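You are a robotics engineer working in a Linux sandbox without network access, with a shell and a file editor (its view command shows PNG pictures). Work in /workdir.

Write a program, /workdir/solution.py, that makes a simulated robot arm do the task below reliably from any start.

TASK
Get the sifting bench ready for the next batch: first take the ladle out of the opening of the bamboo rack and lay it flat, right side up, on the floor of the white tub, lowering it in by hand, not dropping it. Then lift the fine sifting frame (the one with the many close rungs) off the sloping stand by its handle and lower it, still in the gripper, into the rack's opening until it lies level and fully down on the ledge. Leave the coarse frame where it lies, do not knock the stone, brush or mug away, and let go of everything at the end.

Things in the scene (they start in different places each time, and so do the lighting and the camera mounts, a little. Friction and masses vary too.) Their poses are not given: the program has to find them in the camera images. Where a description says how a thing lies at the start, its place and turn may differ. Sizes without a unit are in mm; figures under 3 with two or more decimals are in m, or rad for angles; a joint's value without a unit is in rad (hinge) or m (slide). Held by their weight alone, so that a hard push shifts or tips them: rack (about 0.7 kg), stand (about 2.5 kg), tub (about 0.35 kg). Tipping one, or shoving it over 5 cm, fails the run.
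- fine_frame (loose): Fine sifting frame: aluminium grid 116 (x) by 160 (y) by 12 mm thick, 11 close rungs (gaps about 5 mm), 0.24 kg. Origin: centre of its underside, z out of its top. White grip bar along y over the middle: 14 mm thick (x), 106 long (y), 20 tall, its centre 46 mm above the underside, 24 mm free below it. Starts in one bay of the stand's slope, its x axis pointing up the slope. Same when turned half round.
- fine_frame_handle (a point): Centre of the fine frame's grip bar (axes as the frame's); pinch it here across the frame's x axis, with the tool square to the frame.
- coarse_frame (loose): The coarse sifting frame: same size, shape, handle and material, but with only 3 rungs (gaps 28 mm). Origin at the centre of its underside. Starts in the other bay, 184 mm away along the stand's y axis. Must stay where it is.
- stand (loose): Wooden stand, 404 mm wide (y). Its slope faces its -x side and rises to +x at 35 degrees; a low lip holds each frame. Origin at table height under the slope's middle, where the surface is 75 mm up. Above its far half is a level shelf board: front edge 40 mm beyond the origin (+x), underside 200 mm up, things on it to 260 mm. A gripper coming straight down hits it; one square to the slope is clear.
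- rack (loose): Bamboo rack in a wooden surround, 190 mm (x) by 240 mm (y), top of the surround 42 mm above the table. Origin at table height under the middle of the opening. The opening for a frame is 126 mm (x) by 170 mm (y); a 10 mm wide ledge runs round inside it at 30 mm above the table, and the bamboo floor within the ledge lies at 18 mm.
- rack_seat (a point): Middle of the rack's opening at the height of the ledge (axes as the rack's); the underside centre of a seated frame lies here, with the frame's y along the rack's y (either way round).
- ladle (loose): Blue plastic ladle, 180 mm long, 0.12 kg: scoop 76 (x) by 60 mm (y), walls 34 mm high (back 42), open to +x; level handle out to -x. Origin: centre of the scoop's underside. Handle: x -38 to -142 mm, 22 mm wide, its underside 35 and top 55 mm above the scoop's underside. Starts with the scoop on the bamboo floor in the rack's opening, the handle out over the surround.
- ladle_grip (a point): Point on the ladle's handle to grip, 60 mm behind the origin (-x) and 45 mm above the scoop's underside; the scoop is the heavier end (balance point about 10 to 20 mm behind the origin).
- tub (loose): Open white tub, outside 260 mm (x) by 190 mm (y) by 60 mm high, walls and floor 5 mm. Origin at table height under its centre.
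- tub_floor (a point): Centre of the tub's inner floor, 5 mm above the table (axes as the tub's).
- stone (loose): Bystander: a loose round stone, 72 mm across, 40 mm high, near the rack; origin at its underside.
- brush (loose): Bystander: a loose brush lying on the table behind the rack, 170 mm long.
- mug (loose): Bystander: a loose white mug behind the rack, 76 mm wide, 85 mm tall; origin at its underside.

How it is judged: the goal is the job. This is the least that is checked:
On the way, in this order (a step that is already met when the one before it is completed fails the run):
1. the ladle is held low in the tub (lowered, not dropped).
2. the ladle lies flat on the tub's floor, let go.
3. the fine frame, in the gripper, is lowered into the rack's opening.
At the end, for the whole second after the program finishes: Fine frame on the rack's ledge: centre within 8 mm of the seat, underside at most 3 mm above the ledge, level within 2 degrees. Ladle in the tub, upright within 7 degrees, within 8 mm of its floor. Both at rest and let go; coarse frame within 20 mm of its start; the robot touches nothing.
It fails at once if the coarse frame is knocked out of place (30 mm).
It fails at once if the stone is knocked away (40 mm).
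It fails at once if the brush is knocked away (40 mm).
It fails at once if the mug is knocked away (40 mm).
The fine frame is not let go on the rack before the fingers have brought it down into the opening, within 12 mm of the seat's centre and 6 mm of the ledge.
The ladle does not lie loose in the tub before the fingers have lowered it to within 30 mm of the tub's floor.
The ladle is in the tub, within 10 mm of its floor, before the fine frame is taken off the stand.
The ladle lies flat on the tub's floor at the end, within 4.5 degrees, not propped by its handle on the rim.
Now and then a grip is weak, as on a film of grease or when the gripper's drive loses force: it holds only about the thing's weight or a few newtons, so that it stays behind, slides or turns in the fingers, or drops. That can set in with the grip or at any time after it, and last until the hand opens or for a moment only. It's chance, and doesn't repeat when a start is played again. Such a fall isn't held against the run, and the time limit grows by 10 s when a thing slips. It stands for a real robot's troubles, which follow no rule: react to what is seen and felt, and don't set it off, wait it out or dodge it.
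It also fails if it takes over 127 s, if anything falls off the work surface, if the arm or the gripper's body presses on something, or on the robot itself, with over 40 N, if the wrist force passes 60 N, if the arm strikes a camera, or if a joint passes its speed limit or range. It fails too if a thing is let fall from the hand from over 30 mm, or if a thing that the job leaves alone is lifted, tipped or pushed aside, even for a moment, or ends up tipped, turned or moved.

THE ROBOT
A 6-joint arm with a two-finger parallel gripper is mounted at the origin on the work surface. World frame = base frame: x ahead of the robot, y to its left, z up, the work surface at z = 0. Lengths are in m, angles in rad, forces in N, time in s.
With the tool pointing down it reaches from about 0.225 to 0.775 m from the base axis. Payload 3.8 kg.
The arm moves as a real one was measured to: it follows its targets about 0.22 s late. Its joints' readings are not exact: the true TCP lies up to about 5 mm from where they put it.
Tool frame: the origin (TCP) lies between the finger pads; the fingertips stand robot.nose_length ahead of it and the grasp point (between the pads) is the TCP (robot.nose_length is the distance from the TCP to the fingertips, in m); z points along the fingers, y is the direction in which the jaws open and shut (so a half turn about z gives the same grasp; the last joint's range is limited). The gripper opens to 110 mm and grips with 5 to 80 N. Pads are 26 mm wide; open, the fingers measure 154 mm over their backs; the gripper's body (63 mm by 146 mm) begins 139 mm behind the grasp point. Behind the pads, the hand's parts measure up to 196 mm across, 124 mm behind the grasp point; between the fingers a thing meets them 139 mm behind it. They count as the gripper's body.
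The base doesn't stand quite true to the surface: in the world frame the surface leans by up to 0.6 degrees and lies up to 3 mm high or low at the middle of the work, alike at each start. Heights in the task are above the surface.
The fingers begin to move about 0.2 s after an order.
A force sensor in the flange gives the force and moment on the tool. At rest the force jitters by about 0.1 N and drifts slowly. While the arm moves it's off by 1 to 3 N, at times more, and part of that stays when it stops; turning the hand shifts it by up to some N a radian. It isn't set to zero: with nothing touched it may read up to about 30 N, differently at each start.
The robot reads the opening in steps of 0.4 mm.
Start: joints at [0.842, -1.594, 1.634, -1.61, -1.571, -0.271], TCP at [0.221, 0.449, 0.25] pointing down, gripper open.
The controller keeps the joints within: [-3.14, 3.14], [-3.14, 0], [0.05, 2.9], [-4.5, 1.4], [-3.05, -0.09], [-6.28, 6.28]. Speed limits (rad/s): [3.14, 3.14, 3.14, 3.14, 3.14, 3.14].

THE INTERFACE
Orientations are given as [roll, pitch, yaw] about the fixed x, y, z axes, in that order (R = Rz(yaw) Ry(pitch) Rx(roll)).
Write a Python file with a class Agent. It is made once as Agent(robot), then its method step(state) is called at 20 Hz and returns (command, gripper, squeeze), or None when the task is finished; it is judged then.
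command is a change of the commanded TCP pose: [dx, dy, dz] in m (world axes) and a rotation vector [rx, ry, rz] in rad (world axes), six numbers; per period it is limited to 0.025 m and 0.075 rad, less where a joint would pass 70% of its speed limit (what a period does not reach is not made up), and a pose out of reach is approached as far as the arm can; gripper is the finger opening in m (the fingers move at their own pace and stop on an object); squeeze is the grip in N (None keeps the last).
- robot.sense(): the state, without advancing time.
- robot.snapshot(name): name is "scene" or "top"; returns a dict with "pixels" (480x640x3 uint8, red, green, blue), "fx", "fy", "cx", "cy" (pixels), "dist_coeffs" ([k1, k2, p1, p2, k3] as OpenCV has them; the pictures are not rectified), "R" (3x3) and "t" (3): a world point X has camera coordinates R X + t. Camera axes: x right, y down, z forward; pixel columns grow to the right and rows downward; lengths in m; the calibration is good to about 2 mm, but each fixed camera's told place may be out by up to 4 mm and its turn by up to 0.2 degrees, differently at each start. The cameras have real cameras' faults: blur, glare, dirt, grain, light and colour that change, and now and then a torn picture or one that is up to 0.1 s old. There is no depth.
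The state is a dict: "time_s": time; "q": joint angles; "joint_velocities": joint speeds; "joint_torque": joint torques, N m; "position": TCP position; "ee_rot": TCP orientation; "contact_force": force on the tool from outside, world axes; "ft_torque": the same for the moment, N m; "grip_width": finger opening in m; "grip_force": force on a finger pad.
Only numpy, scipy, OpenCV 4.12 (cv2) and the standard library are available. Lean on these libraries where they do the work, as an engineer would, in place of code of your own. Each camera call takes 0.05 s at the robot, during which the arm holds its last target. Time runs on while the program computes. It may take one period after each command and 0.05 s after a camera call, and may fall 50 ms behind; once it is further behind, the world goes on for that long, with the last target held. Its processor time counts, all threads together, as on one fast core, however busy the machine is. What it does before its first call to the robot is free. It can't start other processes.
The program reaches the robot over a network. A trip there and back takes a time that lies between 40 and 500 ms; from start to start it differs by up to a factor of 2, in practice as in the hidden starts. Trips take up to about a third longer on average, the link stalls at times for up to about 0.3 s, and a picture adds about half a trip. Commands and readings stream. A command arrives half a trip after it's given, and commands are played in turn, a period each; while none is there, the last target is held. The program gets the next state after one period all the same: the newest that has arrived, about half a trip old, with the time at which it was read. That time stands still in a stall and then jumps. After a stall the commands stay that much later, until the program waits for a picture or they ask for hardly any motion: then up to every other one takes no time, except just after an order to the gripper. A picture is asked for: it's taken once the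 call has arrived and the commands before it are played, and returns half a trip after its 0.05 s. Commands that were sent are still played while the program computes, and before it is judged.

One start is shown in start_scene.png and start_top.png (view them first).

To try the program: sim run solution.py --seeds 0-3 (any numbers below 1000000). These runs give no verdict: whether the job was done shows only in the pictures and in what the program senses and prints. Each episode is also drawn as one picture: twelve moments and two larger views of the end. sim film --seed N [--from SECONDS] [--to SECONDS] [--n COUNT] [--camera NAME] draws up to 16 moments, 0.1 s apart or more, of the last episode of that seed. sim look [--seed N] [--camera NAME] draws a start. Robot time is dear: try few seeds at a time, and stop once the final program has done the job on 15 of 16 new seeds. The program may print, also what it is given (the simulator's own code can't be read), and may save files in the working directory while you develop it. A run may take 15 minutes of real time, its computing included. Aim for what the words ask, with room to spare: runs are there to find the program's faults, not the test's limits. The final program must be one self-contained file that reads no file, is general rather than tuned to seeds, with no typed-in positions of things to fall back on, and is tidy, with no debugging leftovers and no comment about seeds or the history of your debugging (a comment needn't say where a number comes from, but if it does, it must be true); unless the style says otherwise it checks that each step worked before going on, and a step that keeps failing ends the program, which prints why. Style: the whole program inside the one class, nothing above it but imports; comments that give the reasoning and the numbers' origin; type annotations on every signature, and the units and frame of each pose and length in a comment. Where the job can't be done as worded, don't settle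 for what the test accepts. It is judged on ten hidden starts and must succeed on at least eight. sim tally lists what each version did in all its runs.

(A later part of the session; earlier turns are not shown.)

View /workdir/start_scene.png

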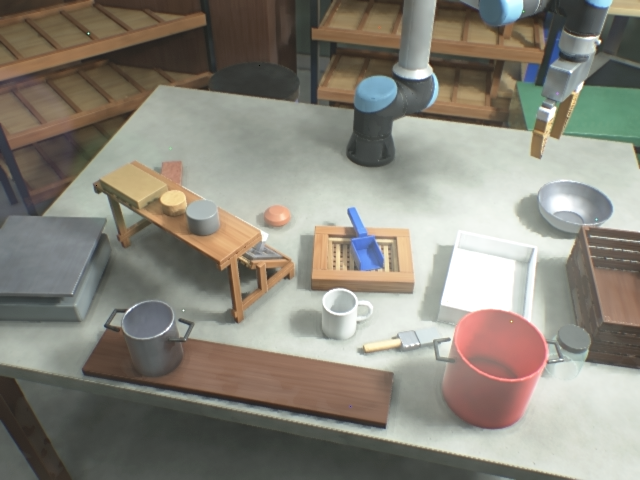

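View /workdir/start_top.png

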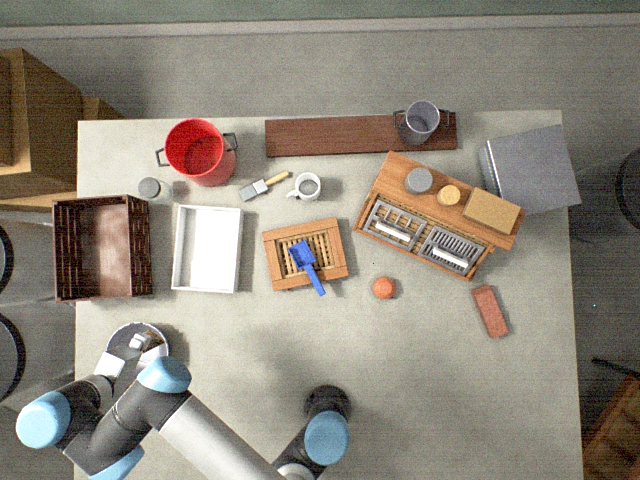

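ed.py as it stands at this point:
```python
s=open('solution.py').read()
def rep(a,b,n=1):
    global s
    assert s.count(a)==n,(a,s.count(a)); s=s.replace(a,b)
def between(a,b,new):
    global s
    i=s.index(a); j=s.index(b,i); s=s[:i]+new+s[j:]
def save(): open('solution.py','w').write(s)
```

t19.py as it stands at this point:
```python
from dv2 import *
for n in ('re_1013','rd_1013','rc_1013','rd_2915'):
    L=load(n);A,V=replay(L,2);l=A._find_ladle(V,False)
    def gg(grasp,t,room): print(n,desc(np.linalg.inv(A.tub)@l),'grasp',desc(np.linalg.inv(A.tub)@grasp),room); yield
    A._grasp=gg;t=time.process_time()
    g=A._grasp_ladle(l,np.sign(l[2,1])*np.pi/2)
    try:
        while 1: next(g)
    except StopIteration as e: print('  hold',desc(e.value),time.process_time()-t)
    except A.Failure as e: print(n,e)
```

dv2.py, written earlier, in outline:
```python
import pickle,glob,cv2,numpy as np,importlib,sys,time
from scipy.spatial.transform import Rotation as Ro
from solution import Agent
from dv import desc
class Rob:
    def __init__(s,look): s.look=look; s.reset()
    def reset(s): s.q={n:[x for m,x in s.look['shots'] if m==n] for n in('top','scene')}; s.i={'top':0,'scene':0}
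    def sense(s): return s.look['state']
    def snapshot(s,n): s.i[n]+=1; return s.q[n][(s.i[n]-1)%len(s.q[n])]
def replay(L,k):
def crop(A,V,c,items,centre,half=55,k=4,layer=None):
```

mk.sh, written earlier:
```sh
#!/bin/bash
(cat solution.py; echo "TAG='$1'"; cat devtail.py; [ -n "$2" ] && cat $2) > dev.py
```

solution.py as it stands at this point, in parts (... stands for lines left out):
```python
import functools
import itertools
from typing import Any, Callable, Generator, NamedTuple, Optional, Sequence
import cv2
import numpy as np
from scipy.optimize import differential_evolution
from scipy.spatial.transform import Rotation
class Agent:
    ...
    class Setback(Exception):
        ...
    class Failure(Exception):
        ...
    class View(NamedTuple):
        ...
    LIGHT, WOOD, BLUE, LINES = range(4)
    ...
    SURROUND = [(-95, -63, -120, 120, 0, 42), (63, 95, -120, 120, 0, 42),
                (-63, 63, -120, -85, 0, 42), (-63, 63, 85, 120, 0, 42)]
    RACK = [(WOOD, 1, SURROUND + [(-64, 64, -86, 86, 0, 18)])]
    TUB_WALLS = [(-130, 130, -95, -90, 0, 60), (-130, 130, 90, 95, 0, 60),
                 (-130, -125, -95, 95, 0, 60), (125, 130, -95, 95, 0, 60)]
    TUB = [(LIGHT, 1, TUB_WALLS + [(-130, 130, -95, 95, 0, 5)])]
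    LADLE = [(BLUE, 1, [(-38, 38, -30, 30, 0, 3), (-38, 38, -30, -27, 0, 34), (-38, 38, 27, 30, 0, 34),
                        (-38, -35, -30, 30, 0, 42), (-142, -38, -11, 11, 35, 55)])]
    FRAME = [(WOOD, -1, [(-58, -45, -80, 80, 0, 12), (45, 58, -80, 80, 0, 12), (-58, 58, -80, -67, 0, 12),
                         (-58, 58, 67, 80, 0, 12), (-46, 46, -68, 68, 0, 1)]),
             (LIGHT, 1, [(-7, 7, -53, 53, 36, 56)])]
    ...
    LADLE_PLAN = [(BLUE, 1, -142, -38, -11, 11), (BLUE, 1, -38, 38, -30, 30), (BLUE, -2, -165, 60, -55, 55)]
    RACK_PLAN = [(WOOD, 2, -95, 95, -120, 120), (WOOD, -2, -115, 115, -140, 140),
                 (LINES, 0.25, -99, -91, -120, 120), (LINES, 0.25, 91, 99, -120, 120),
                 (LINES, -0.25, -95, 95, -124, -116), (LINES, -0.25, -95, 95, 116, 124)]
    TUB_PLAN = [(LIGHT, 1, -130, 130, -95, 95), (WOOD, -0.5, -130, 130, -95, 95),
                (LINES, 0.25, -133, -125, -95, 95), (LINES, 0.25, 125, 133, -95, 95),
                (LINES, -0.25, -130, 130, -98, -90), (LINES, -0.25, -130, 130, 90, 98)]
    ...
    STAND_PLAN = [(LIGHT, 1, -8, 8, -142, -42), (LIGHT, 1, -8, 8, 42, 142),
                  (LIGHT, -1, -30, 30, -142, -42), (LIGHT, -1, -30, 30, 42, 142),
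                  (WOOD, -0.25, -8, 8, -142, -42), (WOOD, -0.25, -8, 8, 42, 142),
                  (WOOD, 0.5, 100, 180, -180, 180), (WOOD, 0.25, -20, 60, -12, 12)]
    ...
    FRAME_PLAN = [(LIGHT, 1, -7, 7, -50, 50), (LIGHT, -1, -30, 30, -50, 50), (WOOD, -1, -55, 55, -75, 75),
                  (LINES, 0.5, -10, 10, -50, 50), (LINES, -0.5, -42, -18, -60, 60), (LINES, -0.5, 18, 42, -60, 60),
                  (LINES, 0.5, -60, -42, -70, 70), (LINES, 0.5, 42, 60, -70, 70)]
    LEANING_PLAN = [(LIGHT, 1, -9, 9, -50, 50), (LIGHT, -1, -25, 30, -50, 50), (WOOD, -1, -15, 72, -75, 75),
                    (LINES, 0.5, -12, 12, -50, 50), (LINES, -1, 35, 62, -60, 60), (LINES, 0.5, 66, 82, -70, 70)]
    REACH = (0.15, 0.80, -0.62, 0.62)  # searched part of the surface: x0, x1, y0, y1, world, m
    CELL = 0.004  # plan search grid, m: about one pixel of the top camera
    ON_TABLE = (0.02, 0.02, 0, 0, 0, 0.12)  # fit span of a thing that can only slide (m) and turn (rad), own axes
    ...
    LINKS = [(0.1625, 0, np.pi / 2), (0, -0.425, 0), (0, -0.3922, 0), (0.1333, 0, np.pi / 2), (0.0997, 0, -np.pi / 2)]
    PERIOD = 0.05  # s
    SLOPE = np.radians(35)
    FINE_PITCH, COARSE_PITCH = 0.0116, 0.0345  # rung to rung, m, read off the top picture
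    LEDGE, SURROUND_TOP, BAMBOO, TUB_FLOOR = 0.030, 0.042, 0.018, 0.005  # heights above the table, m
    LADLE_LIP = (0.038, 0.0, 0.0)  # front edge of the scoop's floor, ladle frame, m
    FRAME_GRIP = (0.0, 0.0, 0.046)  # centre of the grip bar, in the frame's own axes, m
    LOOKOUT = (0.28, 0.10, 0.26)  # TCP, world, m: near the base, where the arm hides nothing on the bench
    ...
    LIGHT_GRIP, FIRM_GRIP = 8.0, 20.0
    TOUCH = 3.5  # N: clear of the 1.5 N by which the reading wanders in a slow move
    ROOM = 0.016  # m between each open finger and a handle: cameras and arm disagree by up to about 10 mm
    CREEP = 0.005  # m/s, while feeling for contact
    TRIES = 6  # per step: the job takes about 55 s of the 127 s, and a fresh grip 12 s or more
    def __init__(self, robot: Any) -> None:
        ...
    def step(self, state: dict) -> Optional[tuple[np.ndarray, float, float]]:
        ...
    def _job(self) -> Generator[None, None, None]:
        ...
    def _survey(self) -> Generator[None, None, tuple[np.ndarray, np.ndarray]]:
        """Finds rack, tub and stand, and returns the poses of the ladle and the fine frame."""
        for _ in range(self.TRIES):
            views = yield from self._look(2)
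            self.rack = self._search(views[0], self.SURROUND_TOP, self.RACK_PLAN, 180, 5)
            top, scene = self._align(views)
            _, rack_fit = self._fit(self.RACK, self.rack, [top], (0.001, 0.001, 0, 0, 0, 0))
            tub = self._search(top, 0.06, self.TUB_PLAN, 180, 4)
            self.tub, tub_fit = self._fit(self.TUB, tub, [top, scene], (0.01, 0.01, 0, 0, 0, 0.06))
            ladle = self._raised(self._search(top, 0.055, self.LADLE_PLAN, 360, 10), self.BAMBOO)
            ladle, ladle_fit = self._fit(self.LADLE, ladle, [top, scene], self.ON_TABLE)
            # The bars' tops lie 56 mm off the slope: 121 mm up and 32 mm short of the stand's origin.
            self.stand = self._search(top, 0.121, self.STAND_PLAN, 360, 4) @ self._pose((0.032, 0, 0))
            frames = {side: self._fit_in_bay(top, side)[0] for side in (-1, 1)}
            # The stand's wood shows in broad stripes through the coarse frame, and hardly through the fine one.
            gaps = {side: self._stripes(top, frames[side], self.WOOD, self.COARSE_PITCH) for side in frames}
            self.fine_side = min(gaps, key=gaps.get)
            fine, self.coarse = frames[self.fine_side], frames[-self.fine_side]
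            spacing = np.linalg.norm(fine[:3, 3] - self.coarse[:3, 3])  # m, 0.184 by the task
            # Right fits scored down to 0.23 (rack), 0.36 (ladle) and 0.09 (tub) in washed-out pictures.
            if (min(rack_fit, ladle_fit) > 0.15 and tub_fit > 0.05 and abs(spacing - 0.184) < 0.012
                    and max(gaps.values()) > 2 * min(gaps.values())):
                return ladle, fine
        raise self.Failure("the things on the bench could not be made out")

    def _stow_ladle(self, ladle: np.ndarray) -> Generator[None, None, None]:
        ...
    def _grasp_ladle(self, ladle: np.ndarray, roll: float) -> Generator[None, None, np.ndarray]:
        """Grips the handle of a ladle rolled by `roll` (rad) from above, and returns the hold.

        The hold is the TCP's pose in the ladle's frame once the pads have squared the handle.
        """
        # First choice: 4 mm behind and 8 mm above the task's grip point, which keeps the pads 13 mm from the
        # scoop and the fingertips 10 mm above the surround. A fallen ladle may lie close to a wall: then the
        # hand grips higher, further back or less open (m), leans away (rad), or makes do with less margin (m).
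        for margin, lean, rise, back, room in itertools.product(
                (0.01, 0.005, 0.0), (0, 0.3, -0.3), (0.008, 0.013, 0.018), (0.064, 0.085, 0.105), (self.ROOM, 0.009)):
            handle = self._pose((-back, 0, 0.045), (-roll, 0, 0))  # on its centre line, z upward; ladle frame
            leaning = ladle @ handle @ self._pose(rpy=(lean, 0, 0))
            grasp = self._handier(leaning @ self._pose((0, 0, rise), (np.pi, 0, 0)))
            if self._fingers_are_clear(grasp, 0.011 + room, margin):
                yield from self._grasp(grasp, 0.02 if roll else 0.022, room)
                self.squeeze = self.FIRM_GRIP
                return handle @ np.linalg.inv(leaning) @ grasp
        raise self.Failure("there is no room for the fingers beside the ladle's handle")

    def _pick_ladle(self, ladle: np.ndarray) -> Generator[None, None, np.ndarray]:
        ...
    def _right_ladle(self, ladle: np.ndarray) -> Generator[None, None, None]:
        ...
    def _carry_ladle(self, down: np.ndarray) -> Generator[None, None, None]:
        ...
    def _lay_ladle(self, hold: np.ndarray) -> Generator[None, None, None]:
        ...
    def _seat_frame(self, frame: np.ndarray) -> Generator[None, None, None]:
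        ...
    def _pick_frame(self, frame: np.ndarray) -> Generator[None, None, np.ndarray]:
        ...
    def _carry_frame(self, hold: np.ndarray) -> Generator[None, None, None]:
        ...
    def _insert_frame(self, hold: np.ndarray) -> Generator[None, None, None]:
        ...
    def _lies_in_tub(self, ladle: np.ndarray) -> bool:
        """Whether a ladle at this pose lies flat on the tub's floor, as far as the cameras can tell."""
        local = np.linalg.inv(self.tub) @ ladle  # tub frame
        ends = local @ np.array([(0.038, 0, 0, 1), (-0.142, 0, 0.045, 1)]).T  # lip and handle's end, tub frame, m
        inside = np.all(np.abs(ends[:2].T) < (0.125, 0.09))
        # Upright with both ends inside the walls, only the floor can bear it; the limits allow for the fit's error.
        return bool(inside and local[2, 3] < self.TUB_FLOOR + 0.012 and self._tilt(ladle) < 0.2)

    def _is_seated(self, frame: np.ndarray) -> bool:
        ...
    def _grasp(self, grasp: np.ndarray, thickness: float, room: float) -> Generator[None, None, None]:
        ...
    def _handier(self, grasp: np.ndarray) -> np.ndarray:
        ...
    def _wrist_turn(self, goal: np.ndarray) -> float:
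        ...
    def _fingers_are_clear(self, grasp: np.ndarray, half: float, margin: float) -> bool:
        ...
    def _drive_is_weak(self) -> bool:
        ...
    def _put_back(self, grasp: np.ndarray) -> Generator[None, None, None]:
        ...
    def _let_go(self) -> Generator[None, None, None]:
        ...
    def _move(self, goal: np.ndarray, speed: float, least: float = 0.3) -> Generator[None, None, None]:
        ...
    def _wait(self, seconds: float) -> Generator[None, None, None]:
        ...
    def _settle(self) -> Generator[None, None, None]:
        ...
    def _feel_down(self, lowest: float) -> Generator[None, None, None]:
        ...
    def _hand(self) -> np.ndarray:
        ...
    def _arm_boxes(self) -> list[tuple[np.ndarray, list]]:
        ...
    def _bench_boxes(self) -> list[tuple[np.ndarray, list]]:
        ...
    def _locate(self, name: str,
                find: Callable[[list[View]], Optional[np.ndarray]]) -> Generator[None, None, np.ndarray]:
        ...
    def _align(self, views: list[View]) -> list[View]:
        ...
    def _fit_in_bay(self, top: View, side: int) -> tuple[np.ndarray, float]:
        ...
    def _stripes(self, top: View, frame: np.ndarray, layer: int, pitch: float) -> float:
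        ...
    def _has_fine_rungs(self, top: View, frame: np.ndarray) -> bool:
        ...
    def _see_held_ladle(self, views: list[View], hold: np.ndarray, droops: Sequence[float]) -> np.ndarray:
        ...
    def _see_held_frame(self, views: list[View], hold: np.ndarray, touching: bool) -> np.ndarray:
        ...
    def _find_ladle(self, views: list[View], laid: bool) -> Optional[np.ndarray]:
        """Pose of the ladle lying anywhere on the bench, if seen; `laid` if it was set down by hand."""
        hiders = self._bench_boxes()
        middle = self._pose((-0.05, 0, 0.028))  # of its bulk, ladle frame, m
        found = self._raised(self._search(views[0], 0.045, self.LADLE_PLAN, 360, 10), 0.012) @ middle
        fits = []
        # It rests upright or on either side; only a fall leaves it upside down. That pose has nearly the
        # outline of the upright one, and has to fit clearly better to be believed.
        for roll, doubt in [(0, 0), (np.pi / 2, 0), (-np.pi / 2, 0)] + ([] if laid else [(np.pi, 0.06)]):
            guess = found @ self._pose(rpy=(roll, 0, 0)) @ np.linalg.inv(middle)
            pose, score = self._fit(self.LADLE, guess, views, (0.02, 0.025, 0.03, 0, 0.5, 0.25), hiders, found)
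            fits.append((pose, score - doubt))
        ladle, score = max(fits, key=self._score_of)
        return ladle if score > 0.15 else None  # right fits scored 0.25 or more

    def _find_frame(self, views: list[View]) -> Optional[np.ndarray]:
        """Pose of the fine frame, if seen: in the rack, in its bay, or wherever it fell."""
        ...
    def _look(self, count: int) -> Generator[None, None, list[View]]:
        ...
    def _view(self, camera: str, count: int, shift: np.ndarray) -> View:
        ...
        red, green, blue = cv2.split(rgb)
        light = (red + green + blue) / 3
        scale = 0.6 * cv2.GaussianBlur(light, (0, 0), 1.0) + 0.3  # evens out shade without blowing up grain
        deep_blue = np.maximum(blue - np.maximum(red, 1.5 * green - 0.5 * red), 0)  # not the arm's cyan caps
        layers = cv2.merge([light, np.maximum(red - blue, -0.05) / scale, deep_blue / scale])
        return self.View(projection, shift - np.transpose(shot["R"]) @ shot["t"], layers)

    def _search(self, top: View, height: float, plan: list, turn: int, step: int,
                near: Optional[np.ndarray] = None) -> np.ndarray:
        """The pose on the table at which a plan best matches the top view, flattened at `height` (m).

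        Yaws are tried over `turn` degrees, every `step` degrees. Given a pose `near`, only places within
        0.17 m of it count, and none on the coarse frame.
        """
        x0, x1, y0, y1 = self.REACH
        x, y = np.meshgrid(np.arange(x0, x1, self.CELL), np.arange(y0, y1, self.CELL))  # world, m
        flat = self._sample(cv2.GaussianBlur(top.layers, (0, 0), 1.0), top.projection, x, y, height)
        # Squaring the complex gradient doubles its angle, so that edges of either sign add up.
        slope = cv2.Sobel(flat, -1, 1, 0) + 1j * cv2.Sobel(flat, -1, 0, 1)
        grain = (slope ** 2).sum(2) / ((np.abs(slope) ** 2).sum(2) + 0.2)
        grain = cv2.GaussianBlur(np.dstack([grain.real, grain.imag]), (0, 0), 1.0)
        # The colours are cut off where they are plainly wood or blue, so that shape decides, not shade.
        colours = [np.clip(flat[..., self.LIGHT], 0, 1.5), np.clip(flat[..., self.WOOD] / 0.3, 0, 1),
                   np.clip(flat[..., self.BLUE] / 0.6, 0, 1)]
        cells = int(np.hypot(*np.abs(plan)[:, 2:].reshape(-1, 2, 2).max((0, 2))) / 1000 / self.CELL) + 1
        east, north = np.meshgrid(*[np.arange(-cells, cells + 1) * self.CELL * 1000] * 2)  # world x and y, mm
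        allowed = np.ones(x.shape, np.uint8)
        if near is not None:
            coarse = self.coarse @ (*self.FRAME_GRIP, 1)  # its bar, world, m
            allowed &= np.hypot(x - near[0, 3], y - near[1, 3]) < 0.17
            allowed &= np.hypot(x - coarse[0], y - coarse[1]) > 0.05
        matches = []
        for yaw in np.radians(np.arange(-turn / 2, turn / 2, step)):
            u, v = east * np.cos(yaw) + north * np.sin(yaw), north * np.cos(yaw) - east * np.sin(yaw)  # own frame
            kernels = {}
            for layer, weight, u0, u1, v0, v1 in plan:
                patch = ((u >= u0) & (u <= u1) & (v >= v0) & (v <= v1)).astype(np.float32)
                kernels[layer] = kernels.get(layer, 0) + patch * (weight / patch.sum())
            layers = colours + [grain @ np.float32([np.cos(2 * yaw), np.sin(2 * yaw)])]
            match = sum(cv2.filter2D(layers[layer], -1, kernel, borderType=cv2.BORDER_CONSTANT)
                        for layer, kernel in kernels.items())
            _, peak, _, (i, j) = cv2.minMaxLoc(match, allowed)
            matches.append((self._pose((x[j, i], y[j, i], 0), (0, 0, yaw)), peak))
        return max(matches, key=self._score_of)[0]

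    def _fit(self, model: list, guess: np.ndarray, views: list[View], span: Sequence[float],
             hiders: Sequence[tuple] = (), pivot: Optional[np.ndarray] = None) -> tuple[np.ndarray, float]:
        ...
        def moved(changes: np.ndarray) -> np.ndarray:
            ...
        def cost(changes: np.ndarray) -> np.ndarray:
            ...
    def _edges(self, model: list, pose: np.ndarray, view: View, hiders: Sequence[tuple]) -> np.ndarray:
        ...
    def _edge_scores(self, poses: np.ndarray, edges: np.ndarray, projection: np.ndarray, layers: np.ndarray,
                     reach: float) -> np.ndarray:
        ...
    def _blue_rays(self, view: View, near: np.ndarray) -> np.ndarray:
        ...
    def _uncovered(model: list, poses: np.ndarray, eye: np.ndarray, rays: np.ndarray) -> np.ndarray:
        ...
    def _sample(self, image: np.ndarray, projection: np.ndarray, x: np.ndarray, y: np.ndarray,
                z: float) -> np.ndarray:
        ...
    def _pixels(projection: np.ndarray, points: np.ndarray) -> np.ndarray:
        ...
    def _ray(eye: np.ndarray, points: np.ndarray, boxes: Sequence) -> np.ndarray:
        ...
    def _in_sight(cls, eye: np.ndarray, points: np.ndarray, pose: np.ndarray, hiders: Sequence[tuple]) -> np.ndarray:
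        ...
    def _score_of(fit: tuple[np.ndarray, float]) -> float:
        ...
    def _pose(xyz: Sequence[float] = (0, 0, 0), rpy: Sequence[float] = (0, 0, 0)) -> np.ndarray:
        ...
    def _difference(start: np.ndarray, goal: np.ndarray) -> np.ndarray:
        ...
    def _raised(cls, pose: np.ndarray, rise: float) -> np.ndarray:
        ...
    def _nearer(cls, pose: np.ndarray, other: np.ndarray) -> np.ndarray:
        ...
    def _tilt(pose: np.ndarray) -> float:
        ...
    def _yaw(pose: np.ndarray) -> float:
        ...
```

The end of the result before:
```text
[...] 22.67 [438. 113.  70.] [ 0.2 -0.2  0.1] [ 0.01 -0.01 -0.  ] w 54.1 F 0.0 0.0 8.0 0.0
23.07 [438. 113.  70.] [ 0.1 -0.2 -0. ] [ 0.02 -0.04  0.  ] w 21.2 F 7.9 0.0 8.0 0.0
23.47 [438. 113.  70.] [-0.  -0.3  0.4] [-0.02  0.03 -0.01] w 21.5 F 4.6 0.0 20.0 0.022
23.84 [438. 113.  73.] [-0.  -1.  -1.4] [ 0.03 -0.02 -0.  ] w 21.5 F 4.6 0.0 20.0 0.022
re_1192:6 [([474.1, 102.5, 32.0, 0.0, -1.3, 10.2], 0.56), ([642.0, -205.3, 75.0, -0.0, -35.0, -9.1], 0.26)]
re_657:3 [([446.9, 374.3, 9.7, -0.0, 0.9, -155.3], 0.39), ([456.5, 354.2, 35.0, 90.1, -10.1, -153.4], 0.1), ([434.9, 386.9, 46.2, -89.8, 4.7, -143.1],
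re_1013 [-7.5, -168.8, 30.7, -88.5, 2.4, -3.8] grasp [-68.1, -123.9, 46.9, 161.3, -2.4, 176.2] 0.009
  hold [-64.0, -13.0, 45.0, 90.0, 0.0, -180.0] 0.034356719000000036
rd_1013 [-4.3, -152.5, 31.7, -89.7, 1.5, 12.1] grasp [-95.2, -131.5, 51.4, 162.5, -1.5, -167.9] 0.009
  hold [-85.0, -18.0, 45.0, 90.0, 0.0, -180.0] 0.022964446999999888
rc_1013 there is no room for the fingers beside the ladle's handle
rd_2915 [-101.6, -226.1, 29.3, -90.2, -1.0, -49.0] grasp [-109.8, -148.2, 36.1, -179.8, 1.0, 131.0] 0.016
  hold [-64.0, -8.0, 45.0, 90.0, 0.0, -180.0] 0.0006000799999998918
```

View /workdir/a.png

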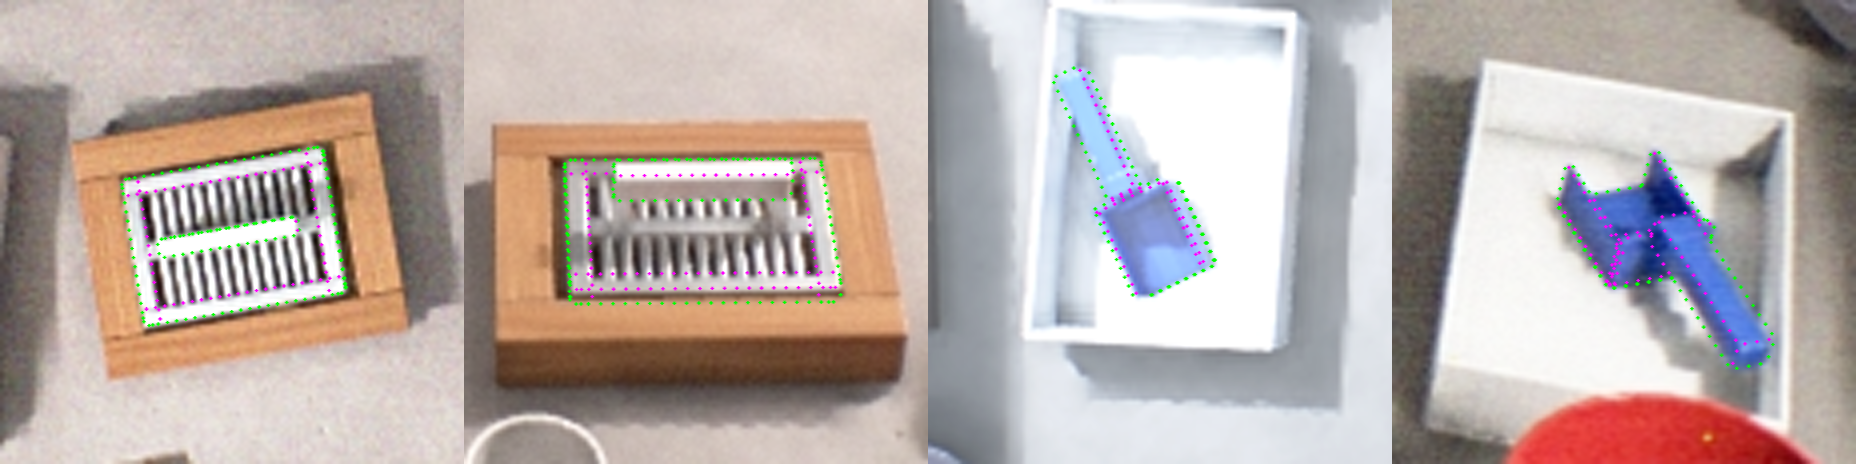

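```bash
cd /workdir; python3 - <<'E'
from ed import *
rep('''        for margin, lean, rise, back, room in itertools.product(
                (0.01, 0.005, 0.0), (0, 0.3, -0.3), (0.008, 0.013, 0.018), (0.064, 0.085, 0.105), (self.ROOM, 0.009)):
''','''        for margin, lean, rise, back, room in itertools.product(
                (0.01, 0.005, 0.0), (0, 0.3, -0.3), (0.008, 0.013, 0.018),
                (0.064, 0.085, 0.105, 0.125), (self.ROOM, 0.009)):
''')
rep('''        # Upright with both ends inside the walls, only the floor can bear it; the limits allow for the fit's error.
''','''        # Propped on the rim it tilts by 0.11 rad or more; lying flat, the fit reads up to 0.05 rad and 5 mm high.
''')
rep("self._tilt(ladle) < 0.2)","self._tilt(ladle) < 0.09)")
save()
E
python3 t19.py | head -6; awk 'length>120{print FILENAME": "FNR}' solution.py; cat sc3.py inj.py > x.py; ./mk.sh f x.py; sim run dev.py --seeds 4 | grep -v align
```

```text
re_1013 [-7.5, -168.8, 30.7, -88.5, 2.4, -3.8] grasp [-68.1, -123.9, 46.9, 161.3, -2.4, 176.2] 0.009
  hold [-64.0, -13.0, 45.0, 90.0, 0.0, -180.0] 0.04617424300000006
rd_1013 [-4.3, -152.5, 31.7, -89.7, 1.5, 12.1] grasp [-95.2, -131.5, 51.4, 162.5, -1.5, -167.9] 0.009
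  hold [-85.0, -18.0, 45.0, 90.0, 0.0, -180.0] 0.029541464000000017
rc_1013 [-3.1, -134.7, 32.0, -90.1, -0.6, 14.6] grasp [-135.5, -122.7, 43.6, -179.9, 0.6, -165.4] 0.009
  hold [-125.0, -13.0, 45.0, 90.0, 0.0, 180.0] 0.04212474799999999
seed 4: ran (71.19 s, 3.02 s of it while the program computed)
  peaks (forces smoothed over 0.04 s; joint_speed as a share of its limit): {'wrist_N': 17.89, 'joint_speed': 0.45}
  printed:
    Ladle: it slipped out of the fingers.
    Done: the ladle lies in the tub and the fine frame on the ledge.
    rf_1013
    12.4 held ladle [0.0, 1.4, -0.1, -0.0, -1.3, -0.0] 0.56
    13.8 INJECT [0.46 0.23 0.19]
    21.2 ladle in tub frame [-4.2, -144.2, 29.0, -88.9, 8.3, 18.0] 0.29 tub [547.3, 406.9]
    34.9 felt: stop above lowest -0.0 dF 1.7
    41.4 ladle in tub frame [56.4, 4.3, 6.6, -0.1, 0.1, -21.5] 0.4 tub [548.1, 408.8]
    55.7 held frame False [-0.8, 0.6, 52.3, -0.0, 0.0, 0.0] 0.43 rack [476.6, 118.0]
    61.4 felt: stop above lowest 2.2 dF 14.6
    63.3 held frame True [0.3, 0.2, 29.3, -1.0, 1.0, -0.0] 0.5 rack [475.9, 117.5]
    69.5 frame in rack frame [-0.2, -0.7, 29.3, 0.1, 0.4, 0.4] 0.51
seed 4 drawn, picture: /workdir/pics/film_42_4.png
1 run
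```

```bash
cd /workdir; md5sum solution.py; sim run solution.py --seeds 1000-1007
```

```text
725d9ccc331f2032eaa4780f0b3a6858  solution.py
seed 1000: ran (49.08 s, 2.65 s of it while the program computed)
  peaks (forces smoothed over 0.04 s; joint_speed as a share of its limit): {'wrist_N': 18.51, 'joint_speed': 0.47}
  printed:
    Done: the ladle lies in the tub and the fine frame on the ledge.
seed 1001: ran (47.71 s, 4.93 s of it while the program computed)
  peaks (forces smoothed over 0.04 s; joint_speed as a share of its limit): {'wrist_N': 13.69, 'joint_speed': 0.29}
  printed:
    Stopped: the ladle cannot be found.
seed 1002: ran (51.61 s, 2.62 s of it while the program computed)
  peaks (forces smoothed over 0.04 s; joint_speed as a share of its limit): {'wrist_N': 18.15, 'joint_speed': 0.5}
  printed:
    Done: the ladle lies in the tub and the fine frame on the ledge.
seed 1003: ran (57.13 s, 2.48 s of it while the program computed)
  peaks (forces smoothed over 0.04 s; joint_speed as a share of its limit): {'wrist_N': 18.93, 'joint_speed': 0.48}
  printed:
    Done: the ladle lies in the tub and the fine frame on the ledge.
seed 1004: ran (52.98 s, 2.62 s of it while the program computed)
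  peaks (forces smoothed over 0.04 s; joint_speed as a share of its limit): {'wrist_N': 17.51, 'joint_speed': 0.43}
  printed:
    Done: the ladle lies in the tub and the fine frame on the ledge.
seed 1005: ran (80.9 s, 3.12 s of it while the program computed)
  peaks (forces smoothed over 0.04 s; joint_speed as a share of its limit): {'wrist_N': 19.79, 'joint_speed': 0.42}
  printed:
    Fine frame: it slipped out of the fingers.
    Fine frame: it slipped out of the fingers.
    Done: the ladle lies in the tub and the fine frame on the ledge.
seed 1006: ran (57.56 s, 2.67 s of it while the program computed)
  peaks (forces smoothed over 0.04 s; joint_speed as a share of its limit): {'wrist_N': 16.62, 'joint_speed': 0.43}
  printed:
    Done: the ladle lies in the tub and the fine frame on the ledge.
seed 1007: ran (53.33 s, 2.6 s of it while the program computed)
  peaks (forces smoothed over 0.04 s; joint_speed as a share of its limit): {'wrist_N': 18.99, 'joint_speed': 0.46}
  printed:
    Done: the ladle lies in the tub and the fine frame on the ledge.
seed 1000 drawn, picture: /workdir/pics/film_50_1000.png
seed 1001 drawn, picture: /workdir/pics/film_50_1001.png
seed 1002 drawn, picture: /workdir/pics/film_50_1002.png
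seed 1003 drawn, picture: /workdir/pics/film_50_1003.png
seed 1004 drawn, picture: /workdir/pics/film_50_1004.png
seed 1005 drawn, picture: /workdir/pics/film_50_1005.png
seed 1006 drawn, picture: /workdir/pics/film_50_1006.png
seed 1007 drawn, picture: /workdir/pics/film_50_1007.png
8 run
```

View /workdir/pics/film_50_1001.png

```bash
cd /workdir; sim film --seed 1005 --from 27 --to 62 --n 16; ./mk.sh g; sim run dev.py --seeds 1001
```

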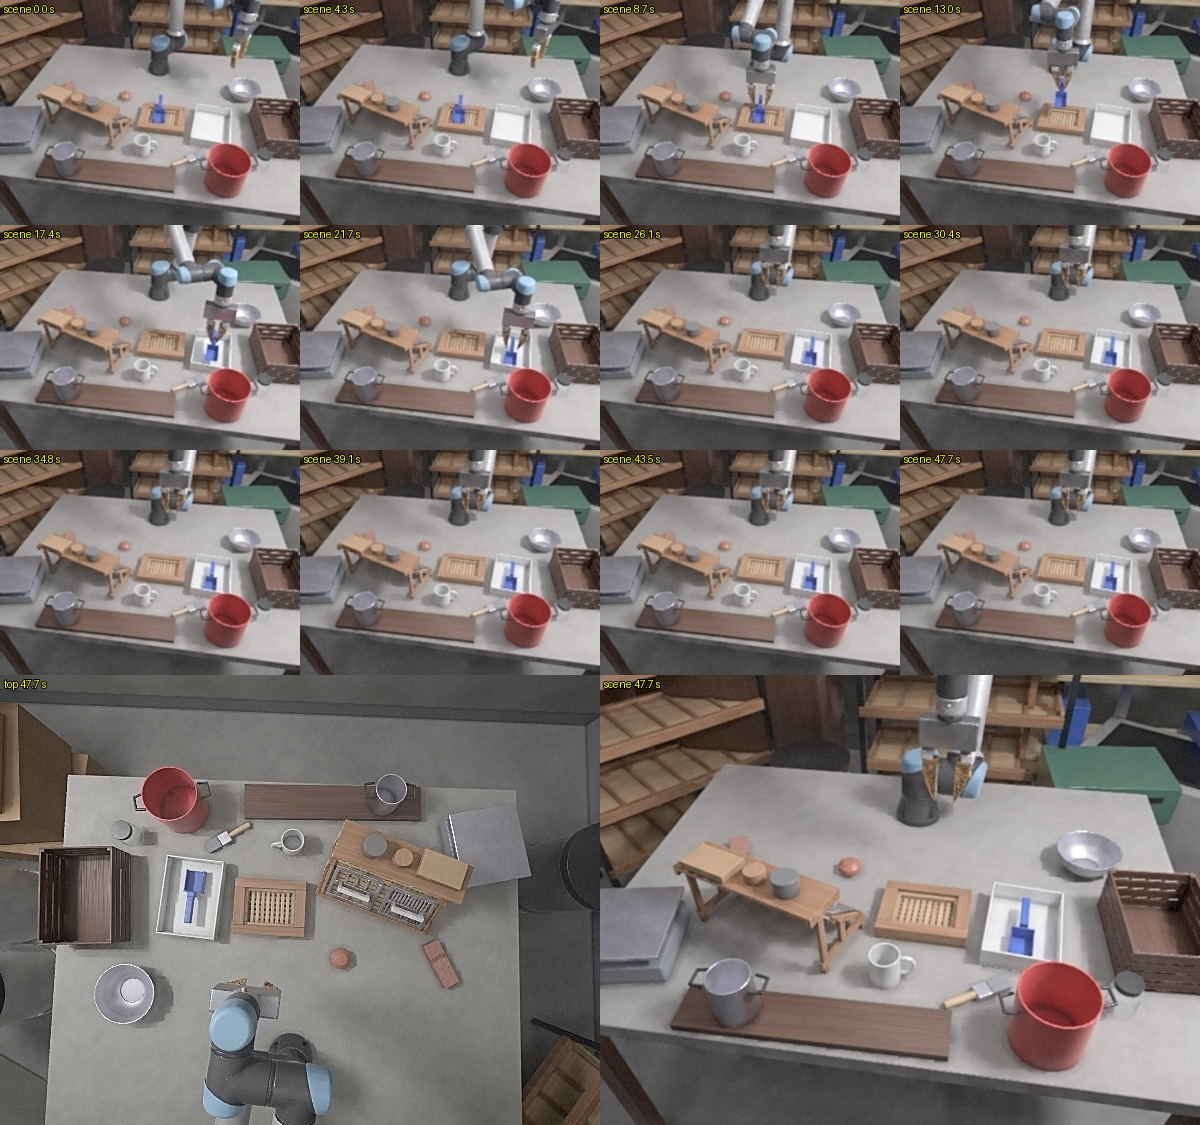

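```text
picture: /workdir/pics/part_2_1005.png
seed 1001: ran (58.58 s, 3.1 s of it while the program computed)
  peaks (forces smoothed over 0.04 s; joint_speed as a share of its limit): {'wrist_N': 19.26, 'joint_speed': 0.4}
  printed:
    Done: the ladle lies in the tub and the fine frame on the ledge.
    rg_9340
    3.3 align [ 5.4 -3.9] rack moved [-0.2, 2.0] [501.8, 78.0] shots 6
    11.7 held ladle [0.6, -1.7, -0.2, -0.0, -0.8, 0.0] 0.56
    15.4 held ladle [-1.0, 2.7, -0.9, 0.0, -0.5, -0.0] 0.44
    20.0 felt: stop above lowest 3.4 dF 9.9
    26.1 align [ 5.1 -4.6] rack moved [0.1, -0.6] [501.8, 77.3] shots 6
    26.1 no ladle
    29.4 align [ 5.6 -3.9] rack moved [0.2, 0.7] [502.1, 78.0] shots 5
    29.4 ladle in tub frame [54.9, -0.4, 4.9, 0.1, -0.4, 0.6] 0.36 tub [527.6, 339.8]
    43.8 held frame False [2.3, 0.6, 53.2, 0.0, 0.0, 0.0] 0.4 rack [502.1, 78.0]
    49.6 felt: stop above lowest 1.0 dF 17.2
    51.5 held frame True [1.1, -0.1, 29.7, -0.6, 0.7, 0.0] 0.45 rack [501.4, 78.1]
    56.9 align [ 4.9 -5.6] rack moved [0.0, -1.7] [501.3, 76.4] shots 5
    56.9 frame in rack frame [0.8, 1.0, 30.0, 0.4, 0.6, 0.2] 0.41
seed 1001 drawn, picture: /workdir/pics/film_51_1001.png
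1 run
```

```bash
cd /workdir; cat > t20.py <<'E'
from dv2 import *
L=load('rg_9340');ims=[]
for k in (3,4):
    A,V=replay(L,k);print([(m,desc(r[0]),round(r[1],2)) for m,r in L['looks'][k]['fits'] if m=='LADLE'])
    print(desc(A._search(V[0],0.045,A.LADLE_PLAN,360,10)))
    ims.append(np.hstack([A.rgb[0][:,:,::-1]]+[cv2.cvtColor(np.clip(v.layers[...,2]*400,0,255).astype(np.uint8),cv2.COLOR_GRAY2BGR) for v in V]))
cv2.imwrite('a.png',np.vstack(ims))
E
python3 t20.py
```

View /workdir/a.png

View /workdir/pics/part_2_1005.png

```text
[('LADLE', [533.2, 331.6, -9.8, -1.1, -13.2, -162.5], -0.03), ('LADLE', [507.3, 313.9, 31.5, 90.1, -1.3, 174.1], -0.03), ('LADLE', [535.2, 357.2, 88.4, -92.2, -17.9, -162.7], -0.12)]
[510.0, 348.0, 0.0, 0.0, 0.0, -180.0]
[('LADLE', [582.2, 334.1, 4.9, 0.1, -0.4, -4.9], 0.36), ('LADLE', [583.3, 361.2, 13.2, 88.7, 12.4, -14.5], 0.0), ('LADLE', [587.6, 316.7, 30.6, -87.5, 24.9, 14.3], 0.03)]
[582.0, 332.0, 0.0, 0.0, 0.0, 0.0]
```

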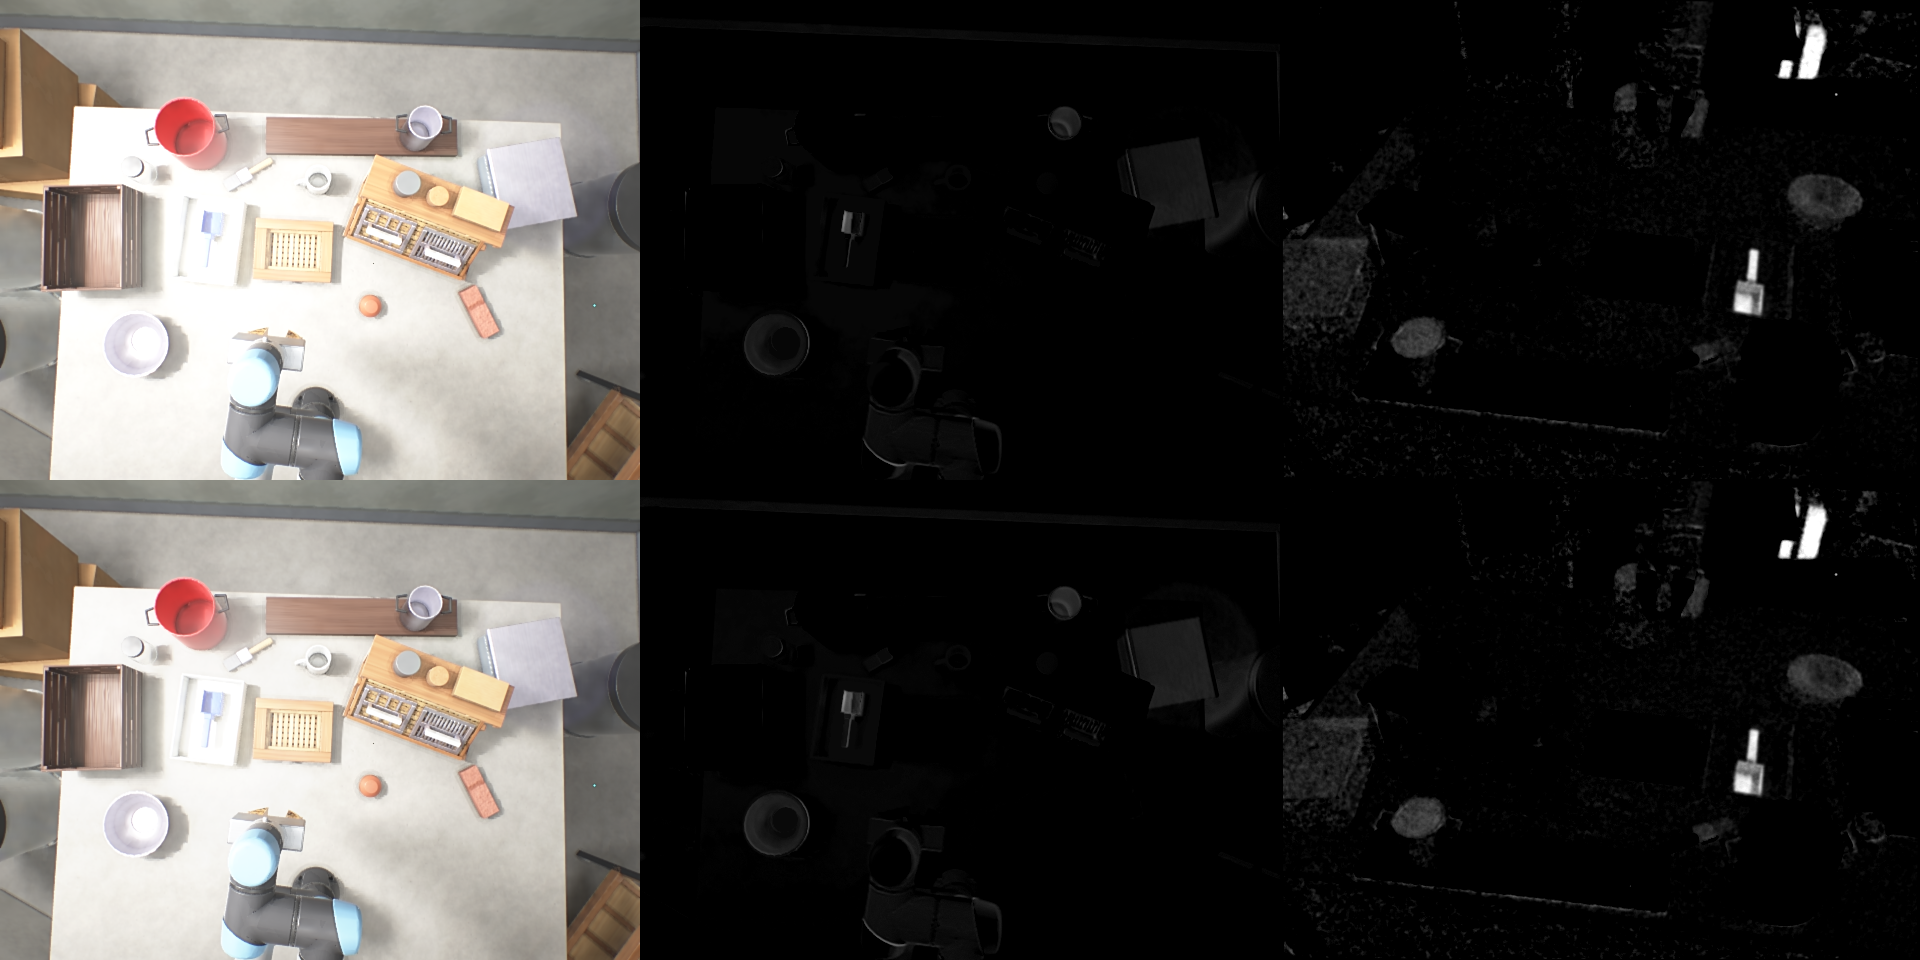

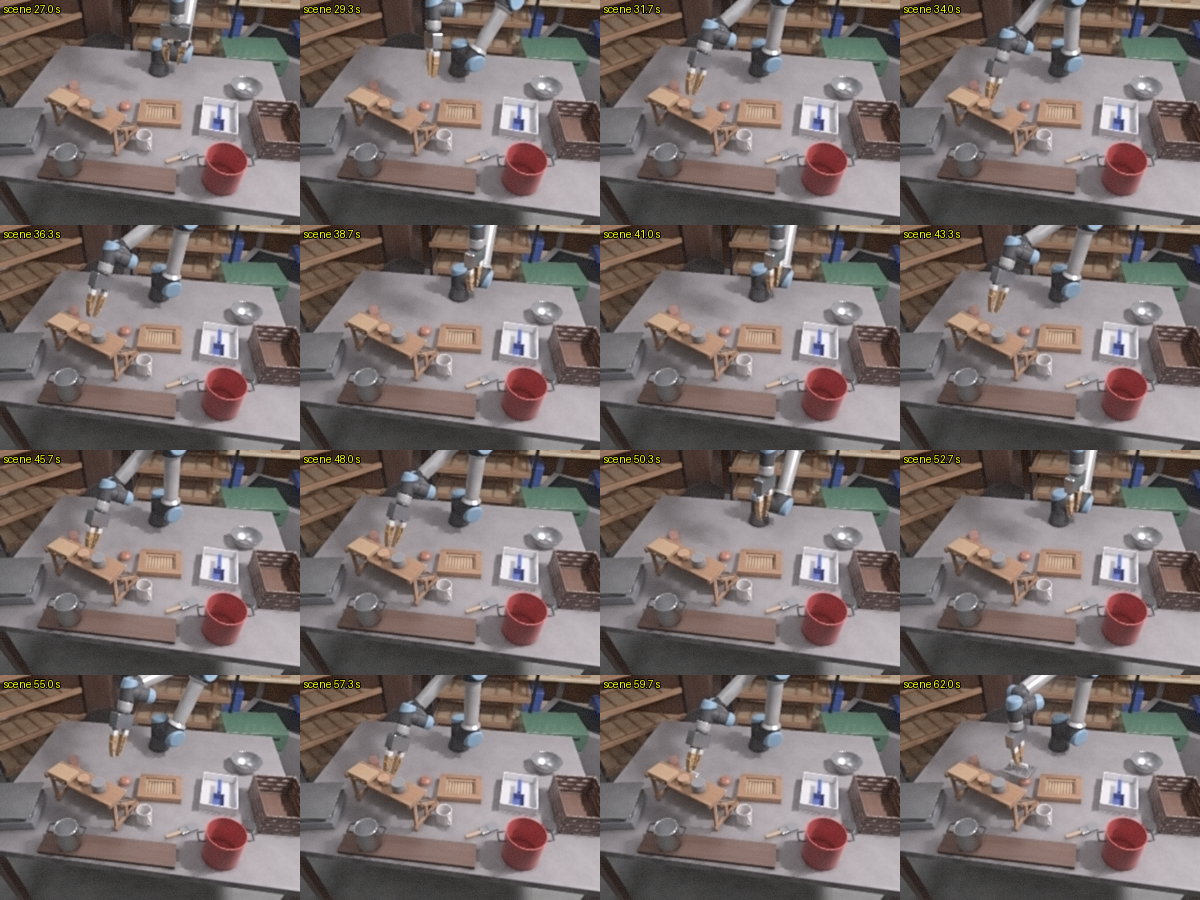

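```bash
cd /workdir; python3 - <<'E'
from ed import *
between("            top, scene = self._align(views)\n            _, rack_fit","            # The bars' tops",'''            views = self._align(views)
            top = views[0]
            _, rack_fit = self._fit(self.RACK, self.rack, [top], (0.001, 0.001, 0, 0, 0, 0))
            # Glare can bleach the tub or the ladle in one camera, so each camera proposes a place for them.
            tubs = [self._search(view, 0.06, self.TUB_PLAN, 180, 4) for view in views]
            self.tub, tub_fit = max((self._fit(self.TUB, tub, views, self.ON_TABLE) for tub in tubs),
                                    key=self._score_of)
            ladles = [self._raised(self._search(view, 0.055, self.LADLE_PLAN, 360, 10), self.BAMBOO) for view in views]
            ladle, ladle_fit = max((self._fit(self.LADLE, ladle, views, self.ON_TABLE) for ladle in ladles),
                                   key=self._score_of)
''')
between("        found = self._raised(self._search(views[0], 0.045","        ladle, score = max(fits",'''        # It rests upright or on either side; only a fall leaves it upside down. That pose has nearly the
        # outline of the upright one, and has to fit clearly better to be believed.
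        rolls = [(0, 0), (np.pi / 2, 0), (-np.pi / 2, 0)] + ([] if laid else [(np.pi, 0.06)])  # rad, score handicap
        fits = []
        for view in views:  # glare can bleach it in either camera
            found = self._raised(self._search(view, 0.045, self.LADLE_PLAN, 360, 10), 0.012) @ middle
            for roll, doubt in rolls:
                guess = found @ self._pose(rpy=(roll, 0, 0)) @ np.linalg.inv(middle)
                pose, score = self._fit(self.LADLE, guess, views, (0.02, 0.025, 0.03, 0, 0.5, 0.25), hiders, found)
                fits.append((pose, score - doubt))
''')
rep("def _search(self, top: View,","def _search(self, view: View,")
rep("best matches the top view, flattened","best matches a view, flattened")
rep("cv2.GaussianBlur(top.layers, (0, 0), 1.0), top.projection, x, y, height)","cv2.GaussianBlur(view.layers, (0, 0), 1.0), view.projection, x, y, height)")
save()
E
cat > t21.py <<'E'
from dv2 import *
cv2.setNumThreads(1)
for n in ('rg_9340','rb_1013','rb_1131','rb_1192','rb_1299','rb_1442','rb_2915','rb_657','rb_9107'):
    L=load(n);look=L['looks'][0];A=Agent(Rob(look));fs=[];fit=A._fit
    def w(m,*a,**k):
        r=fit(m,*a,**k);fs.append((m,r));return r
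    A._fit=w;g=A._survey()
    try:
        while 1: next(g)
    except StopIteration as e: pass
    print(n,'tubs',[(np.array(desc(np.linalg.inv(L['tub'])@r[0]))[[0,1,5]].tolist(),round(r[1],2)) for m,r in fs if m is A.TUB],'ladles',[(np.array(desc(r[0]))[[0,1,5]].tolist(),round(r[1],2)) for m,r in fs if m is A.LADLE])
    A,V=replay(L,3);fs=[];fit=A._fit;A._fit=w;t=time.process_time();T=A._find_ladle(V,True)
    print('    ',desc(np.linalg.inv(A.tub)@T),A._lies_in_tub(T),[round(r[1],2) for m,r in fs],round(time.process_time()-t,1))
for a in ('rc_1013:2','rc_657:2','rd_1013:2','rd_2915:2','rd_2915:3','rd_657:2','rd_1299:2','rd_1131:2','re_1013:2','re_657:2','rf_1013:2','re_1442:1'):
    n,k=a.split(':');L=load(n);A,V=replay(L,int(k));fs=[];fit=A._fit;A._fit=w;T=A._find_ladle(V,False);print(a,desc(np.linalg.inv(A.tub)@T),[round(r[1],2) for m,r in fs])
E
export OMP_NUM_THREADS=1 OPENBLAS_NUM_THREADS=1; python3 t21.py; awk 'length>120{print FILENAME": "FNR}' solution.py
```

```text
rg_9340 tubs [([4.5, 1.1, -0.0], 0.24), ([4.6, 1.1, -0.0], 0.24)] ladles [([496.5, 59.8, 3.3], 0.59), ([496.4, 59.9, 3.3], 0.57)]
     [58.5, 1.0, 2.9, -0.0, 0.1, 0.5] True [-0.03, -0.03, -0.12, 0.32, 0.03, 0.08] 0.7
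rb_1013 tubs [([0.0, 0.1, 0.0], 0.39), ([-18.9, 0.4, -0.4], 0.3)] ladles [([479.8, 124.3, -10.1], 0.55), ([480.1, 124.2, -10.1], 0.55)]
     [59.0, -0.7, 6.8, 0.0, -1.8, -0.2] True [0.42, 0.11, 0.15, 0.42, 0.11, 0.16] 0.7
rb_1131 tubs [([0.0, 0.1, 0.0], 0.35), ([-0.1, 0.2, 0.1], 0.35)] ladles [([476.9, 39.8, -41.3], 0.47), ([477.7, 40.4, -39.3], 0.46)]
     [52.5, 1.1, 5.2, -0.1, -1.4, -2.4] True [0.37, -0.02, 0.14, 0.38, -0.02, 0.14] 0.7
rb_1192 tubs [([0.0, 0.0, -0.0], 0.37), ([0.1, -0.1, -0.1], 0.37)] ladles [([475.8, 94.5, -28.0], 0.48), ([479.1, 93.3, -28.0], 0.45)]
     [58.5, -0.2, 4.9, 0.1, -0.8, 0.3] True [0.47, 0.06, 0.22, 0.47, 0.04, 0.22] 0.7
rb_1299 tubs [([0.1, 0.0, 0.0], 0.37), ([0.1, 0.0, 0.0], 0.37)] ladles [([473.1, 117.8, -34.0], 0.53), ([473.1, 117.8, -34.0], 0.53)]
     [57.4, 0.9, 4.8, -0.1, -1.7, -1.7] True [0.51, 0.06, 0.18, 0.51, 0.06, 0.18] 0.7
rb_1442 tubs [([0.1, 0.0, 0.0], 0.43), ([0.1, 0.0, 0.0], 0.43)] ladles [([465.9, 55.1, -59.9], 0.57), ([465.8, 55.7, -59.3], 0.56)]
     [59.3, 1.8, 2.8, 0.2, -1.5, -0.3] True [0.45, 0.14, 0.29, 0.45, 0.09, 0.29] 0.7
rb_2915 tubs [([-0.1, 0.0, -0.0], 0.32), ([-0.1, 0.0, 0.0], 0.32)] ladles [([486.7, 13.0, -15.0], 0.58), ([490.6, 12.2, -15.1], 0.56)]
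     [55.4, -0.4, 3.7, -0.0, -0.6, -0.2] True [0.41, 0.02, 0.22, 0.41, 0.02, 0.22] 0.7
rb_657 tubs [([-0.1, -0.1, -0.0], 0.4), ([0.1, -0.1, -0.0], 0.39)] ladles [([504.6, 64.4, 19.2], 0.51), ([505.3, 64.9, 19.4], 0.53)]
     [59.8, -1.1, 5.4, 0.1, -2.1, -0.5] True [0.43, 0.02, 0.14, 0.43, 0.04, 0.15] 0.7
rb_9107 tubs [([-0.1, -0.0, 0.0], 0.4), ([-47.2, 1.6, -1.0], 0.3)] ladles [([438.7, 94.1, -69.4], 0.58), ([439.7, 93.4, -69.3], 0.59)]
     [58.7, -0.3, 4.5, 0.1, -0.9, -0.3] True [0.4, 0.08, 0.14, 0.4, 0.08, 0.15] 0.7
rc_1013:2 [-3.1, -134.7, 32.0, -90.1, -0.6, 14.6] [0.26, 0.07, 0.31, 0.2, 0.26, 0.07, 0.31, 0.2]
rc_657:2 [28.7, -247.9, 52.8, 88.6, 1.5, -12.4] [0.18, 0.27, -0.18, 0.13, 0.17, 0.26, -0.22, 0.16]
rd_1013:2 [-4.3, -152.5, 31.7, -89.7, 1.5, 12.1] [0.31, 0.1, 0.34, 0.19, 0.31, 0.11, 0.34, 0.19]
rd_2915:2 [-101.6, -226.1, 29.3, -90.2, -1.0, -49.0] [0.24, 0.07, 0.43, 0.18, 0.23, 0.07, 0.43, 0.18]
rd_2915:3 [-87.6, -217.1, 31.2, -90.1, -0.5, -42.2] [0.22, -0.06, 0.45, 0.15, 0.22, 0.05, 0.41, 0.16]
rd_657:2 [27.6, -253.9, 50.5, 89.3, 4.4, -17.8] [0.19, 0.25, -0.1, 0.1, 0.17, 0.24, -0.18, 0.1]
rd_1299:2 [-11.6, -41.6, 6.9, 0.5, -0.4, -51.2] [0.46, 0.08, 0.09, 0.3, 0.46, -0.07, 0.1, 0.29]
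rd_1131:2 [53.2, -372.5, 27.2, 0.2, -2.6, -41.6] [0.46, 0.11, -0.05, 0.3, 0.46, 0.12, -0.06, 0.31]
re_1013:2 [-7.5, -168.8, 30.7, -88.5, 2.4, -3.8] [0.2, 0.07, 0.37, 0.13, 0.04, -0.02, -0.07, 0.05]
re_657:2 [26.1, -254.6, 42.1, 88.2, 15.1, 0.3] [0.16, 0.3, -0.06, 0.12, -0.14, -0.09, -0.23, -0.13]
rf_1013:2 [-5.3, -143.6, 28.5, -89.3, 8.3, 18.4] [0.27, 0.07, 0.29, 0.19, 0.27, 0.07, 0.29, 0.2]
re_1442:1 [75.6, -347.8, 19.1, 0.1, -1.7, -58.8] [0.55, 0.15, 0.09, 0.41, 0.55, 0.15, 0.09, 0.42]
```

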